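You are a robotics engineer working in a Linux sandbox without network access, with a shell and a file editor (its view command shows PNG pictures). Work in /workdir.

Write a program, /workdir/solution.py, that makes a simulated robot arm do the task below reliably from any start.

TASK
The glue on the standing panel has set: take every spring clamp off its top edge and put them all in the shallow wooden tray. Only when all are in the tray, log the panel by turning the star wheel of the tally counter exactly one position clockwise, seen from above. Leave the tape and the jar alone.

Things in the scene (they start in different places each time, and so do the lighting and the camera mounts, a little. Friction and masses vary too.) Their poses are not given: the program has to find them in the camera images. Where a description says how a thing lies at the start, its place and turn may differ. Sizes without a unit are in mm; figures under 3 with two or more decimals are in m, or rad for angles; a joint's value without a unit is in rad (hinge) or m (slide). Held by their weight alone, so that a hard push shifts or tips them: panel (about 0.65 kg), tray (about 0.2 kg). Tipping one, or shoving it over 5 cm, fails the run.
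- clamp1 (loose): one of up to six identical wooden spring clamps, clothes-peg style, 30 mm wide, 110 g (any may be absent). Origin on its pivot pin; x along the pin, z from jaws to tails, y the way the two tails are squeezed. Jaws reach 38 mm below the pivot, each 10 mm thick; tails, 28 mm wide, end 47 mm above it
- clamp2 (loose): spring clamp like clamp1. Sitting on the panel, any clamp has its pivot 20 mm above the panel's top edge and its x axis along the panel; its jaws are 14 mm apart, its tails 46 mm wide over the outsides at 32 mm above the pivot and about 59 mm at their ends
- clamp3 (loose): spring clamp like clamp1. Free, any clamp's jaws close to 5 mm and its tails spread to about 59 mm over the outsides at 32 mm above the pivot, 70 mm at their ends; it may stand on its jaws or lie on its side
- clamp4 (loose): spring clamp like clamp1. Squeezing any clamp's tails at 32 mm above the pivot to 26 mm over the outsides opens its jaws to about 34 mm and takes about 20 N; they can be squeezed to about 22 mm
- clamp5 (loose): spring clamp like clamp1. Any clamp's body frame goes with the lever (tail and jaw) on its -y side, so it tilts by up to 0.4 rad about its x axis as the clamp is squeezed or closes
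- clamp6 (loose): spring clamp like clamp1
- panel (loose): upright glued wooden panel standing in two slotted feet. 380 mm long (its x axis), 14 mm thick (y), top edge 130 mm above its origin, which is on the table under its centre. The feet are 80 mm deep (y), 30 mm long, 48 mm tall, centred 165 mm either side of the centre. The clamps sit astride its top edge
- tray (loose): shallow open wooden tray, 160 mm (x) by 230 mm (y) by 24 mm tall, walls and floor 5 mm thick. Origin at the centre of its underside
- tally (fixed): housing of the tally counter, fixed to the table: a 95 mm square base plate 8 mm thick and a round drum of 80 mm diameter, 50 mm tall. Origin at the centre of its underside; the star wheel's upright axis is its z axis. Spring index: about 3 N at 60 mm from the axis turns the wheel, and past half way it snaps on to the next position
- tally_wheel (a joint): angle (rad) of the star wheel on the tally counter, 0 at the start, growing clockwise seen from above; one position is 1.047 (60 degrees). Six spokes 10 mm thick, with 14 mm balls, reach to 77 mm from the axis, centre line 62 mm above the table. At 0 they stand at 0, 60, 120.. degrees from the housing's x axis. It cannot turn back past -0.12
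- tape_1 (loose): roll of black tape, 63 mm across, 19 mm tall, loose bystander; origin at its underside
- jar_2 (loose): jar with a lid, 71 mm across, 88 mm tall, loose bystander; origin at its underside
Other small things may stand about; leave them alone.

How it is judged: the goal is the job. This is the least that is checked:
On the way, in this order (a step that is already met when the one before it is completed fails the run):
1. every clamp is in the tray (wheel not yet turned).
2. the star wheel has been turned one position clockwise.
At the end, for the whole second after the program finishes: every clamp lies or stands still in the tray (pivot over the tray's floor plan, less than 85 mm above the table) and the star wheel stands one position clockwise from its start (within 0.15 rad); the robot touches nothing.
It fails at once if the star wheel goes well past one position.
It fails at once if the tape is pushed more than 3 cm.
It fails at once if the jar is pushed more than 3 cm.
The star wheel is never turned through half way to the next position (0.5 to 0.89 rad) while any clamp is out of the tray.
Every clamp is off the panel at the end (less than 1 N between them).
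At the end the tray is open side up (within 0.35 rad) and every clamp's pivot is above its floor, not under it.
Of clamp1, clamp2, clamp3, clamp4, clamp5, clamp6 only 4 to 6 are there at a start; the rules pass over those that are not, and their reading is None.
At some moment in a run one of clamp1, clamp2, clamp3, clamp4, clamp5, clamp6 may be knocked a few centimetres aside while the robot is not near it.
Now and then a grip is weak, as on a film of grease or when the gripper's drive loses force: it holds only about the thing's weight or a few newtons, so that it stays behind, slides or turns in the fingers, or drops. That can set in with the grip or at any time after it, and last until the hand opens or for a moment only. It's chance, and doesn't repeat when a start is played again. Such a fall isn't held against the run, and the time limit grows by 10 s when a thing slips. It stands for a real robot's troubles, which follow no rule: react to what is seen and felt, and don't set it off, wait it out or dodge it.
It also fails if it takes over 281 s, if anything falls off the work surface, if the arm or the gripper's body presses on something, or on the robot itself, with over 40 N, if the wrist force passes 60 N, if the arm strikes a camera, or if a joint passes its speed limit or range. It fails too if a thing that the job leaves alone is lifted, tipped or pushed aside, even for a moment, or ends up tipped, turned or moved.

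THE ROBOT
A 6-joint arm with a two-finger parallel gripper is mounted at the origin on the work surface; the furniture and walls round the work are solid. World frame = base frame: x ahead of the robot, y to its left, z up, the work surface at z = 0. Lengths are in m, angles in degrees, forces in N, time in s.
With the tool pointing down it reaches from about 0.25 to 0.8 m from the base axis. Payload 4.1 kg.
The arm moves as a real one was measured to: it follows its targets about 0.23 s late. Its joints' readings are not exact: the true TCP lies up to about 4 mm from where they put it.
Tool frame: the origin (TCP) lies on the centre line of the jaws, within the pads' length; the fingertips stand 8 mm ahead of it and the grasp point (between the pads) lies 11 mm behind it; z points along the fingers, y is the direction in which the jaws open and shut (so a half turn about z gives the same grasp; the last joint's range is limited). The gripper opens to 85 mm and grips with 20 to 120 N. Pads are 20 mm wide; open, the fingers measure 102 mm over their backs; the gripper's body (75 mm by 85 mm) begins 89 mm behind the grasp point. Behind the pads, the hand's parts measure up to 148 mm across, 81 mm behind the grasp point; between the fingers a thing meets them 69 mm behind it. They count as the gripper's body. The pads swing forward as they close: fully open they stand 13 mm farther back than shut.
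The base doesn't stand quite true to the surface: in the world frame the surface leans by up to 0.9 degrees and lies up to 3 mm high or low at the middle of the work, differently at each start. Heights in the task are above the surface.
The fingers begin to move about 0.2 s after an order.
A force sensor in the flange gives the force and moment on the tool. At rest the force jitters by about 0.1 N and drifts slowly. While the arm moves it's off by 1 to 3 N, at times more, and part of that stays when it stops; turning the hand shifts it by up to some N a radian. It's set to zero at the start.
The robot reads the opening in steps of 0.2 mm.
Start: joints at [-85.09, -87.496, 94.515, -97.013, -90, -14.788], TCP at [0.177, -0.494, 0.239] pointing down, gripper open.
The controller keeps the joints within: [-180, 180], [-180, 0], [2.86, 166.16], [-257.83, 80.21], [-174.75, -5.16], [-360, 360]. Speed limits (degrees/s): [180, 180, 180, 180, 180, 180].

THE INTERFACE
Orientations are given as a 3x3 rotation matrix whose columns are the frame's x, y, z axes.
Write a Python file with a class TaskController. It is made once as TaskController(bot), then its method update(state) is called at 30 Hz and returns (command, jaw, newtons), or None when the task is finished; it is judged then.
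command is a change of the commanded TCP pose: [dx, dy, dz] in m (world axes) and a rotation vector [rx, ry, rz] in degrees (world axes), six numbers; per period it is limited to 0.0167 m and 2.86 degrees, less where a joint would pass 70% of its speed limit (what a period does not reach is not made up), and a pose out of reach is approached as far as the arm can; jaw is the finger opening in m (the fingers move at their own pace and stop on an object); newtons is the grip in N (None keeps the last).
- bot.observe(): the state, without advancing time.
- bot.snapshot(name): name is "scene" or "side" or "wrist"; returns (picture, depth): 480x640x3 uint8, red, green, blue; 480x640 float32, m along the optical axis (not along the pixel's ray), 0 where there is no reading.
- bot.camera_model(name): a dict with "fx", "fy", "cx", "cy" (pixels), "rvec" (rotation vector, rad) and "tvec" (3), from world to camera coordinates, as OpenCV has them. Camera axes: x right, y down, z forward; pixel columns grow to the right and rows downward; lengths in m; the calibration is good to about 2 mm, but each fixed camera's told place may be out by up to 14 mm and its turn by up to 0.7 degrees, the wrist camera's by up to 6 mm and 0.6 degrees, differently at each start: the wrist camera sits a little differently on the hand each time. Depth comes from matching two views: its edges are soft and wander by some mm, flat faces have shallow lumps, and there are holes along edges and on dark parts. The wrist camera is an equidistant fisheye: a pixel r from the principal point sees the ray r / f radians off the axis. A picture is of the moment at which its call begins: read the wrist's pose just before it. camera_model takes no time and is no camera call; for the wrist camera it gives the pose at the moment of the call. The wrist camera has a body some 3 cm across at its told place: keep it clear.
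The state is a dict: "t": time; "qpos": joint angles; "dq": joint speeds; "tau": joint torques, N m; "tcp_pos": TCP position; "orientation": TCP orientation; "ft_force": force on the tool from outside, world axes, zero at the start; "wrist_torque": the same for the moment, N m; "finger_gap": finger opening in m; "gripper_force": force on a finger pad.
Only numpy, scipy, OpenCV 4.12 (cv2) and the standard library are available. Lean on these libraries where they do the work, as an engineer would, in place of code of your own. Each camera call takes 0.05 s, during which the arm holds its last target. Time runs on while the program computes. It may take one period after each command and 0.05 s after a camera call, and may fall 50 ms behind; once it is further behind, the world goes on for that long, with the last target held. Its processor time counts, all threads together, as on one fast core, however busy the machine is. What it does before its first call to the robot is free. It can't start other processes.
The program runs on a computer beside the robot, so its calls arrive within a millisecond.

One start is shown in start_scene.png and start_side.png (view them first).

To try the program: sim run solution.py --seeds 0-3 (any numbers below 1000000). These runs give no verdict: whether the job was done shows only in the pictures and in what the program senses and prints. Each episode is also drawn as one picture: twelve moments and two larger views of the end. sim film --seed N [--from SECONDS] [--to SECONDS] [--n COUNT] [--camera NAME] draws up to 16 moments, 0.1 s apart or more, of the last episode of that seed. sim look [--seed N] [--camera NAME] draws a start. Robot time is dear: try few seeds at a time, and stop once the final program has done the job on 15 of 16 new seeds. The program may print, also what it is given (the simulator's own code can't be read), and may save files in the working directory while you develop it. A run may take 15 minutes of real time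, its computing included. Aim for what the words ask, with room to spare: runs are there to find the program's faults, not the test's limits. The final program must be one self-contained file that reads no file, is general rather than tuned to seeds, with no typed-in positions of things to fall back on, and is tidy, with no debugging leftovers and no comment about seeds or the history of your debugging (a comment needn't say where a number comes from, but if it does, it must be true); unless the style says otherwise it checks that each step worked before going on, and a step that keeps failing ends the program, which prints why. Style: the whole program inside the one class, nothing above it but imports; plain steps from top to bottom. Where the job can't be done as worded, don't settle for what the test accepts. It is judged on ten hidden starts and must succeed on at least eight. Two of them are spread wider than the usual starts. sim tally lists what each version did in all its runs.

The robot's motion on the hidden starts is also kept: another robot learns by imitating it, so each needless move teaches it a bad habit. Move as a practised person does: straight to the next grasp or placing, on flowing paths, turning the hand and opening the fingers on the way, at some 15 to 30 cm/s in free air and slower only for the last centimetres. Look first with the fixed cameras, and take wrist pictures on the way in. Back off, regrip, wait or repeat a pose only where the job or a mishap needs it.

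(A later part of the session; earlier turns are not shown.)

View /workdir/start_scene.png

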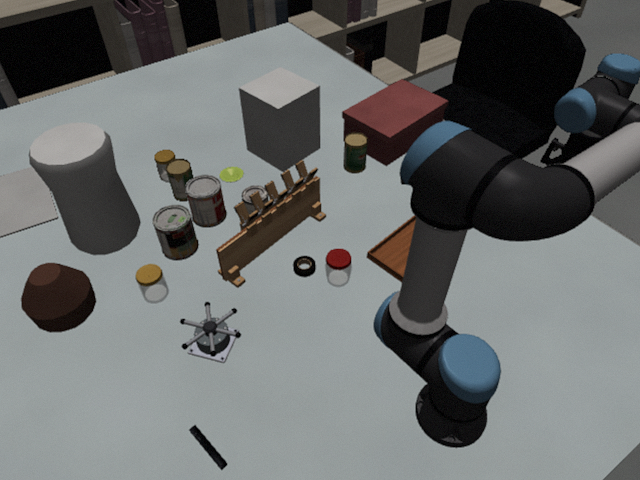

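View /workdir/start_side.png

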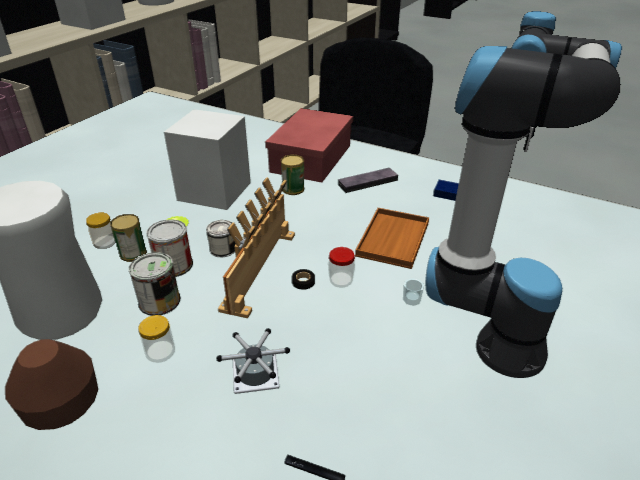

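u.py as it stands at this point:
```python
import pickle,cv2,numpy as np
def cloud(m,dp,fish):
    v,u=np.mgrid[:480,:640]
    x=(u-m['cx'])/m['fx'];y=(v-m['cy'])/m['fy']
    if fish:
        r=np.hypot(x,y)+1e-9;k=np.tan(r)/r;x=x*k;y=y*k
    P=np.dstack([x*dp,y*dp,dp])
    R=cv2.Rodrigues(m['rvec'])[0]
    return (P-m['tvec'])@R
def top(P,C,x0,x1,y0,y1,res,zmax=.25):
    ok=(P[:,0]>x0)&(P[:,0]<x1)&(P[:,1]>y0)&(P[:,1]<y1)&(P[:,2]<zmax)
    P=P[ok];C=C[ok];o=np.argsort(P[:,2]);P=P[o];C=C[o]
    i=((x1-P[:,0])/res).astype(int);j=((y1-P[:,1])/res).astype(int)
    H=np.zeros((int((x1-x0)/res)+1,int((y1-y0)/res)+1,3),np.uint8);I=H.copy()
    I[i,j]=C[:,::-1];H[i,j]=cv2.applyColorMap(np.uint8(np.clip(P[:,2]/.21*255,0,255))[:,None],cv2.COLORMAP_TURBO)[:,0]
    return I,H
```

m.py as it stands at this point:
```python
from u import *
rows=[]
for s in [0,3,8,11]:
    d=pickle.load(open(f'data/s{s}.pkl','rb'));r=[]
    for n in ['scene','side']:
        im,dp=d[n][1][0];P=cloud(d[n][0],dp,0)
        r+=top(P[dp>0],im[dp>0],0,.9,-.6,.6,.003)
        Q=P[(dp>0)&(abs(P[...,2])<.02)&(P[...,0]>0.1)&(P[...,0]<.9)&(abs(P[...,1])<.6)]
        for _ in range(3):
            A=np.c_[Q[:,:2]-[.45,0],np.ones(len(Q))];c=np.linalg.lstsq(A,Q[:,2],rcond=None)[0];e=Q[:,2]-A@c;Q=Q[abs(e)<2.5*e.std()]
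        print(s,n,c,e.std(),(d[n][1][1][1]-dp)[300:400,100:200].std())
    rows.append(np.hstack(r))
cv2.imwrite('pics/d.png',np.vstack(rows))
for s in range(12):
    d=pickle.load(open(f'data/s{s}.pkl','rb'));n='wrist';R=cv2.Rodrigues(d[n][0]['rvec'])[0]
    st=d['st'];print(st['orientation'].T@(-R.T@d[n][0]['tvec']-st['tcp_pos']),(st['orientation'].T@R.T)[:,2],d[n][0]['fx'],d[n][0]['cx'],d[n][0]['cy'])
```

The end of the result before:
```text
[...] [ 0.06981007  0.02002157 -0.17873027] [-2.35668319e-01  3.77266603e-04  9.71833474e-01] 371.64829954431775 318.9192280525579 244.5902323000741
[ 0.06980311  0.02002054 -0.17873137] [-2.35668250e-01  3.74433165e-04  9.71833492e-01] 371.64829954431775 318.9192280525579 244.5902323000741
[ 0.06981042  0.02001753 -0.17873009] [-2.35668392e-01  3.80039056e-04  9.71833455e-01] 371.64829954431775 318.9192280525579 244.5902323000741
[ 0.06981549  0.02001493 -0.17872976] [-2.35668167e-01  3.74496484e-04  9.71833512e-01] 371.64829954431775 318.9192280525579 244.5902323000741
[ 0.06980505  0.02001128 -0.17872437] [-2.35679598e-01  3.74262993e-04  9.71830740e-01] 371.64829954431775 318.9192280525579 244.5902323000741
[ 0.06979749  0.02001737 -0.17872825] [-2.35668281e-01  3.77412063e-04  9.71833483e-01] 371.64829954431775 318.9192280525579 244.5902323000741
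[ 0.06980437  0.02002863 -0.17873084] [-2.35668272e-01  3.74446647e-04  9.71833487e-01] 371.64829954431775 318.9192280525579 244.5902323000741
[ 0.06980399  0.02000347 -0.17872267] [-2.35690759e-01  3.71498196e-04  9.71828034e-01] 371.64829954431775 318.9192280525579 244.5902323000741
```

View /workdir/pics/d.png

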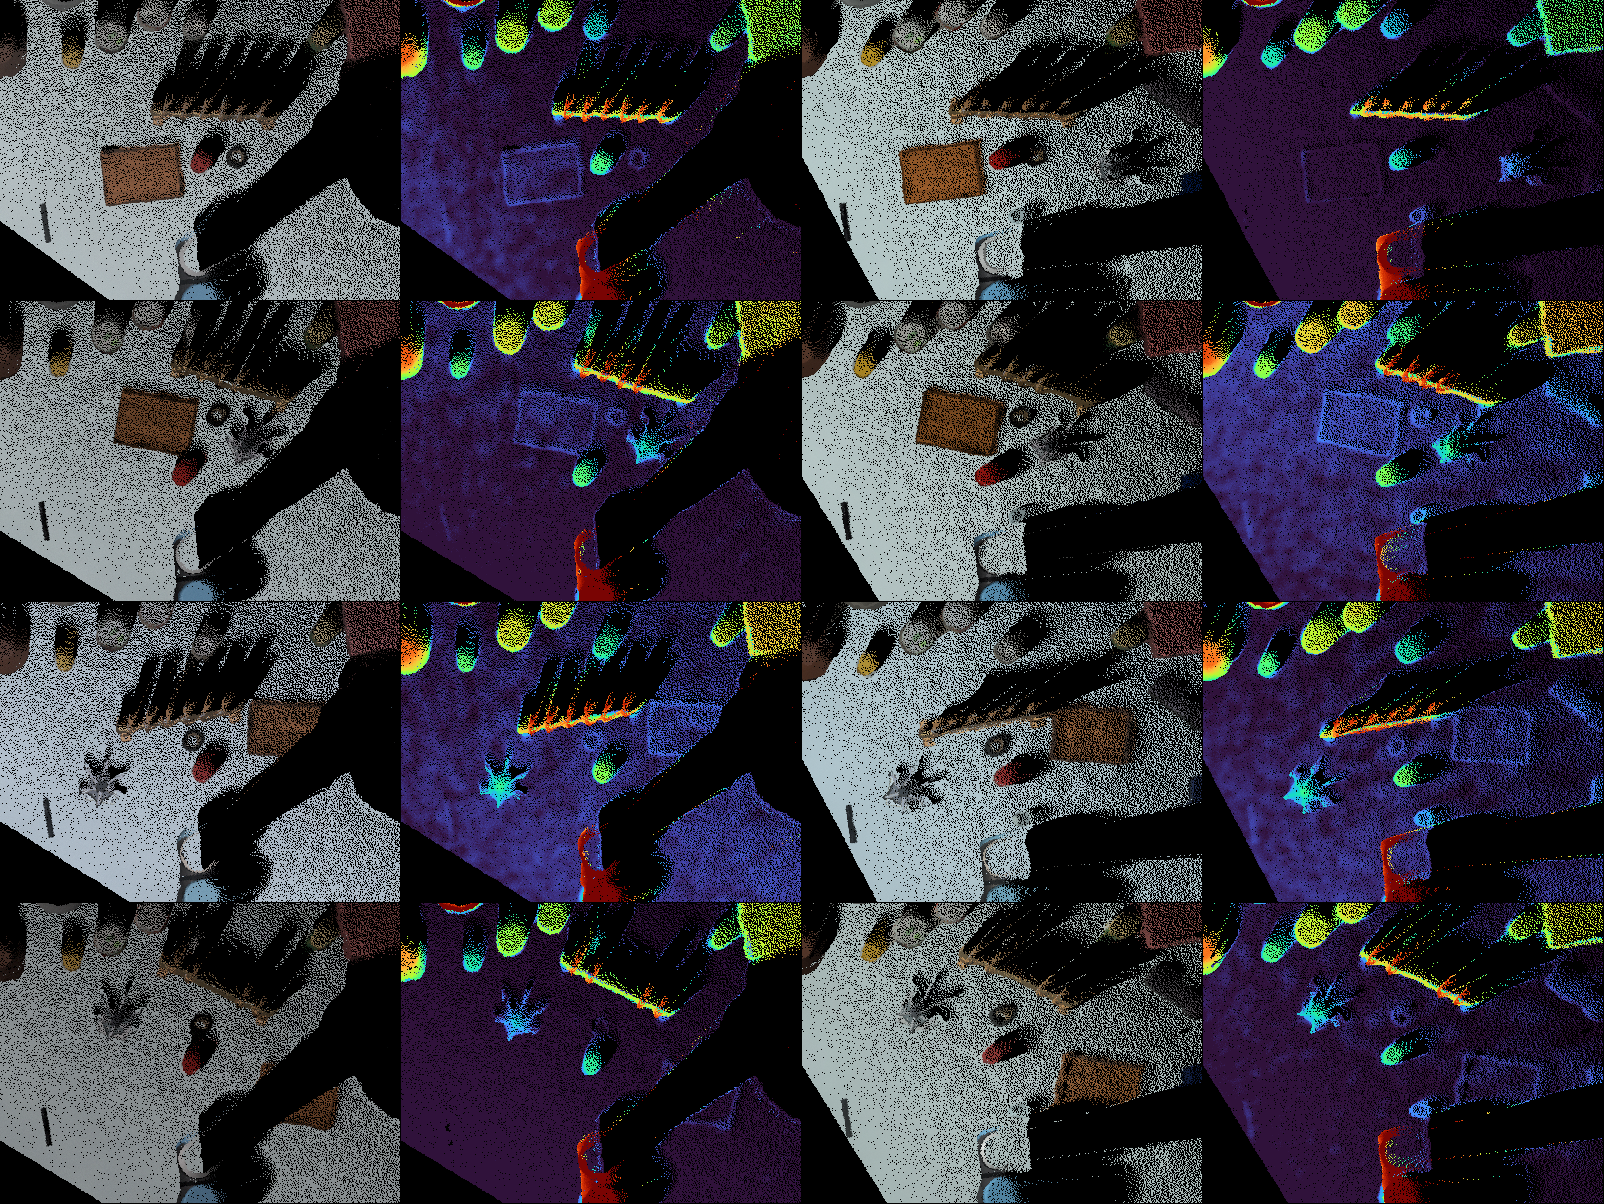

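```bash
cd /workdir; cat > m.py <<'E'
from u import *
rows=[]
for s in range(12):
    d=pickle.load(open(f'data/s{s}.pkl','rb'));m=d['wrist'][0];im,dp=d['wrist'][1][0];st=d['st']
    P=(cloud(m,dp,1)-st['tcp_pos'])@st['orientation']
    g=np.uint8(255*(im[...,::-1]/255.)**.5)
    rows.append(cv2.resize(g[270:400,130:450],None,fx=2,fy=2,interpolation=cv2.INTER_NEAREST))
    out=[]
    for sg in (1,-1):
        k=(dp>0)&(P[...,2]<.01)&(P[...,2]>-.035)&(P[...,1]*sg>.02)&(P[...,1]*sg<.07)&(abs(P[...,0])<.03)
        Q=P[k]*1000
        out+=[len(Q),np.percentile(Q,[5,50,95],axis=0).T.round(1).tolist()]
    W=cloud(m,dp,1)[100:250,280:500][dp[100:250,280:500]>0]
    k=(dp>0)[425:470,220:300]
    print(s,out,np.median(W[:,2]).round(4),np.median(P[425:470,220:300][k],axis=0).round(4))
cv2.imwrite('pics/d.png',np.vstack([np.hstack(rows[i*3:i*3+3]) for i in range(4)]))
E
python3 m.py
```

View /workdir/pics/d.png

```text
0 [546, [[-16.2, 3.8, 7.4], [43.9, 46.8, 58.6], [-34.1, -24.4, -0.7]], 811, [[-15.0, -0.9, 6.9], [-50.9, -40.7, -39.8], [-34.2, -22.2, -3.5]]] 0.0016 [ 0.0083  0.0066 -0.1192]
1 [578, [[-15.2, 6.2, 7.7], [38.2, 41.0, 52.8], [-33.9, -23.9, -1.2]], 824, [[-12.3, 1.7, 6.8], [-56.1, -47.0, -45.9], [-33.5, -20.6, -1.9]]] 0.005 [ 0.0166  0.0086 -0.1246]
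2 [631, [[-17.0, 1.8, 5.4], [43.4, 45.4, 53.3], [-33.7, -22.2, -0.8]], 929, [[-14.6, -1.3, 5.7], [-50.3, -42.1, -41.0], [-33.5, -19.7, -1.8]]] -0.0103 [ 0.0069  0.0071 -0.119 ]
3 [542, [[-15.1, 6.6, 10.1], [43.1, 45.0, 55.3], [-33.9, -22.6, -1.3]], 817, [[-13.1, 2.9, 9.8], [-51.4, -43.0, -41.8], [-33.7, -22.2, -1.5]]] -0.0092 [ 0.0186  0.0093 -0.1256]
4 [608, [[-9.1, 9.1, 11.0], [42.8, 44.5, 52.4], [-33.7, -20.8, 0.2]], 834, [[-9.2, 4.8, 10.1], [-53.2, -42.7, -41.7], [-33.7, -17.3, 0.8]]] 0.0027 [ 0.0143  0.0088 -0.1258]
5 [649, [[-6.7, 11.7, 14.2], [44.3, 45.6, 52.7], [-33.8, -23.1, -2.5]], 1045, [[-6.4, 7.3, 14.0], [-54.3, -41.5, -40.7], [-33.6, -19.5, -1.2]]] -0.0139 [ 0.0159  0.009  -0.1278]
6 [528, [[-12.1, 5.6, 9.4], [44.5, 46.1, 54.4], [-34.1, -23.9, -3.3]], 959, [[-15.8, 1.7, 8.7], [-52.3, -41.2, -40.2], [-34.0, -23.4, -3.8]]] 0.0065 [ 0.0107  0.0077 -0.1228]
7 [563, [[-15.4, 5.2, 9.1], [41.4, 42.9, 51.9], [-33.6, -21.7, -0.6]], 1060, [[-12.0, 1.2, 9.0], [-53.2, -44.5, -43.4], [-33.5, -22.1, -4.4]]] -0.0106 [ 0.0187  0.0092 -0.126 ]
8 [547, [[-11.3, 5.7, 7.8], [41.0, 43.3, 55.4], [-33.7, -21.1, -0.5]], 892, [[-12.0, 2.6, 8.3], [-56.0, -45.2, -44.0], [-33.6, -21.0, -1.7]]] 0.002 [ 0.0171  0.0086 -0.1244]
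9 [681, [[-11.5, 7.4, 10.2], [44.9, 46.7, 53.5], [-33.8, -22.5, -1.0]], 940, [[-11.1, 2.8, 9.9], [-49.9, -40.3, -39.5], [-33.6, -20.9, -1.2]]] 0.0083 [ 0.0108  0.0068 -0.1224]
10 [622, [[-15.5, 4.7, 6.8], [39.1, 40.6, 47.3], [-33.7, -20.4, 1.5]], 1053, [[-16.1, -1.3, 5.9], [-55.0, -46.5, -45.6], [-33.7, -21.0, -1.3]]] -0.002 [ 0.0153  0.0084 -0.1234]
11 [622, [[-17.8, 1.8, 5.6], [44.9, 46.6, 52.9], [-33.6, -20.2, -0.7]], 842, [[-15.7, -2.3, 4.9], [-50.5, -41.4, -40.3], [-33.9, -21.7, -1.0]]] -0.0046 [ 0.0067  0.0065 -0.1193]
```

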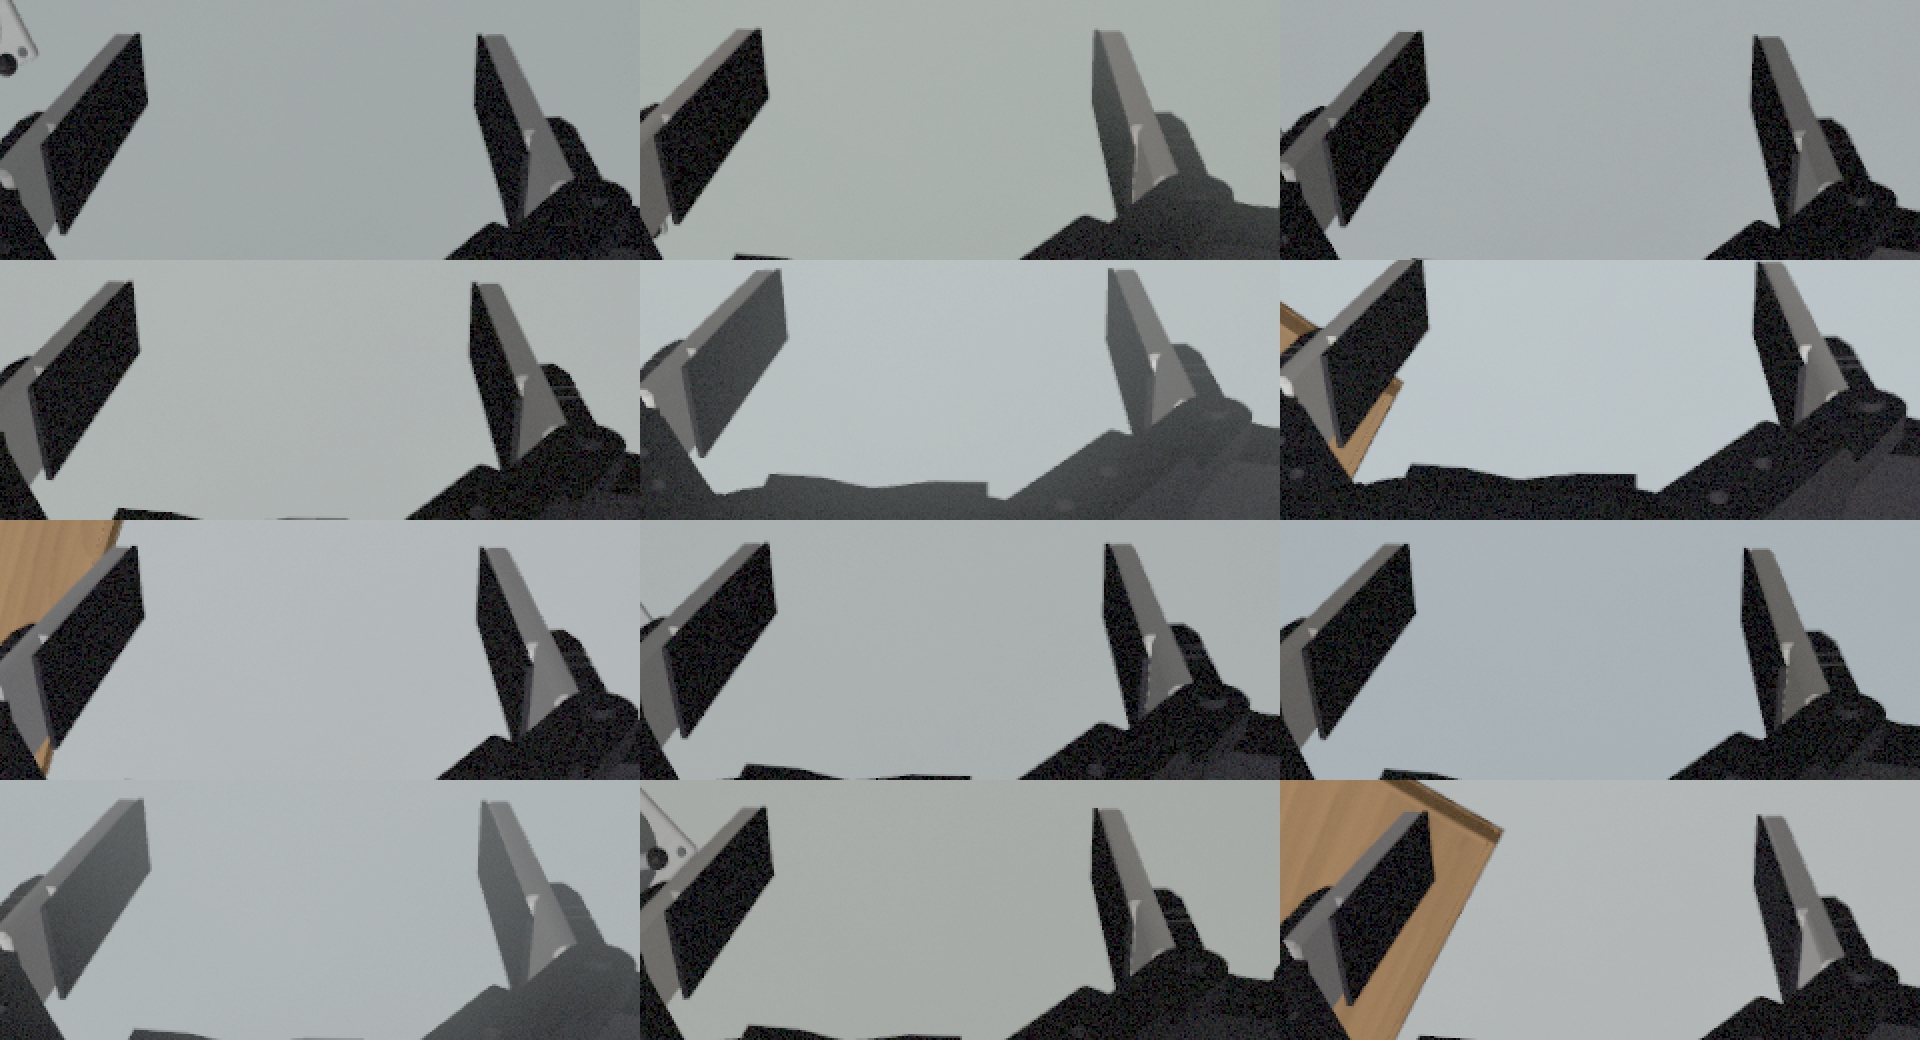

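```bash
cd /workdir; cat > m.py <<'E'
from u import *
rows=[];r2=[]
for s in range(12):
    d=pickle.load(open(f'data/s{s}.pkl','rb'))
    r=[]
    for n in ['scene','side']:
        m=d[n][0];im,dp=d[n][1][0];P=cloud(m,dp,0)
        k=(dp>0)&(abs(P[...,2])<.02)&(P[...,0]>0.1)&(P[...,0]<.9)&(abs(P[...,1])<.6)
        w=np.median(im[k],axis=0)
        f=cv2.blur(im,(2,2))/w
        warm=(f[...,0]-f[...,2])/(f[...,0]+f[...,2]+.05)
        g=(f[...,1]-f[...,2])/(f[...,0]-f[...,2]+1e-6)
        c=cv2.applyColorMap(np.uint8(np.clip(warm/.8,0,1)*255),cv2.COLORMAP_TURBO)
        c2=cv2.applyColorMap(np.uint8(np.clip(g,0,1)*255),cv2.COLORMAP_TURBO);c2[warm<.15]=0
        r+=[c[130:450,100:480],c2[130:450,100:480]]
    if s in (0,4,6,8,10):rows.append(np.hstack(r))
cv2.imwrite('pics/d.png',np.vstack(rows))
E
python3 m.py
```

View /workdir/pics/d.png

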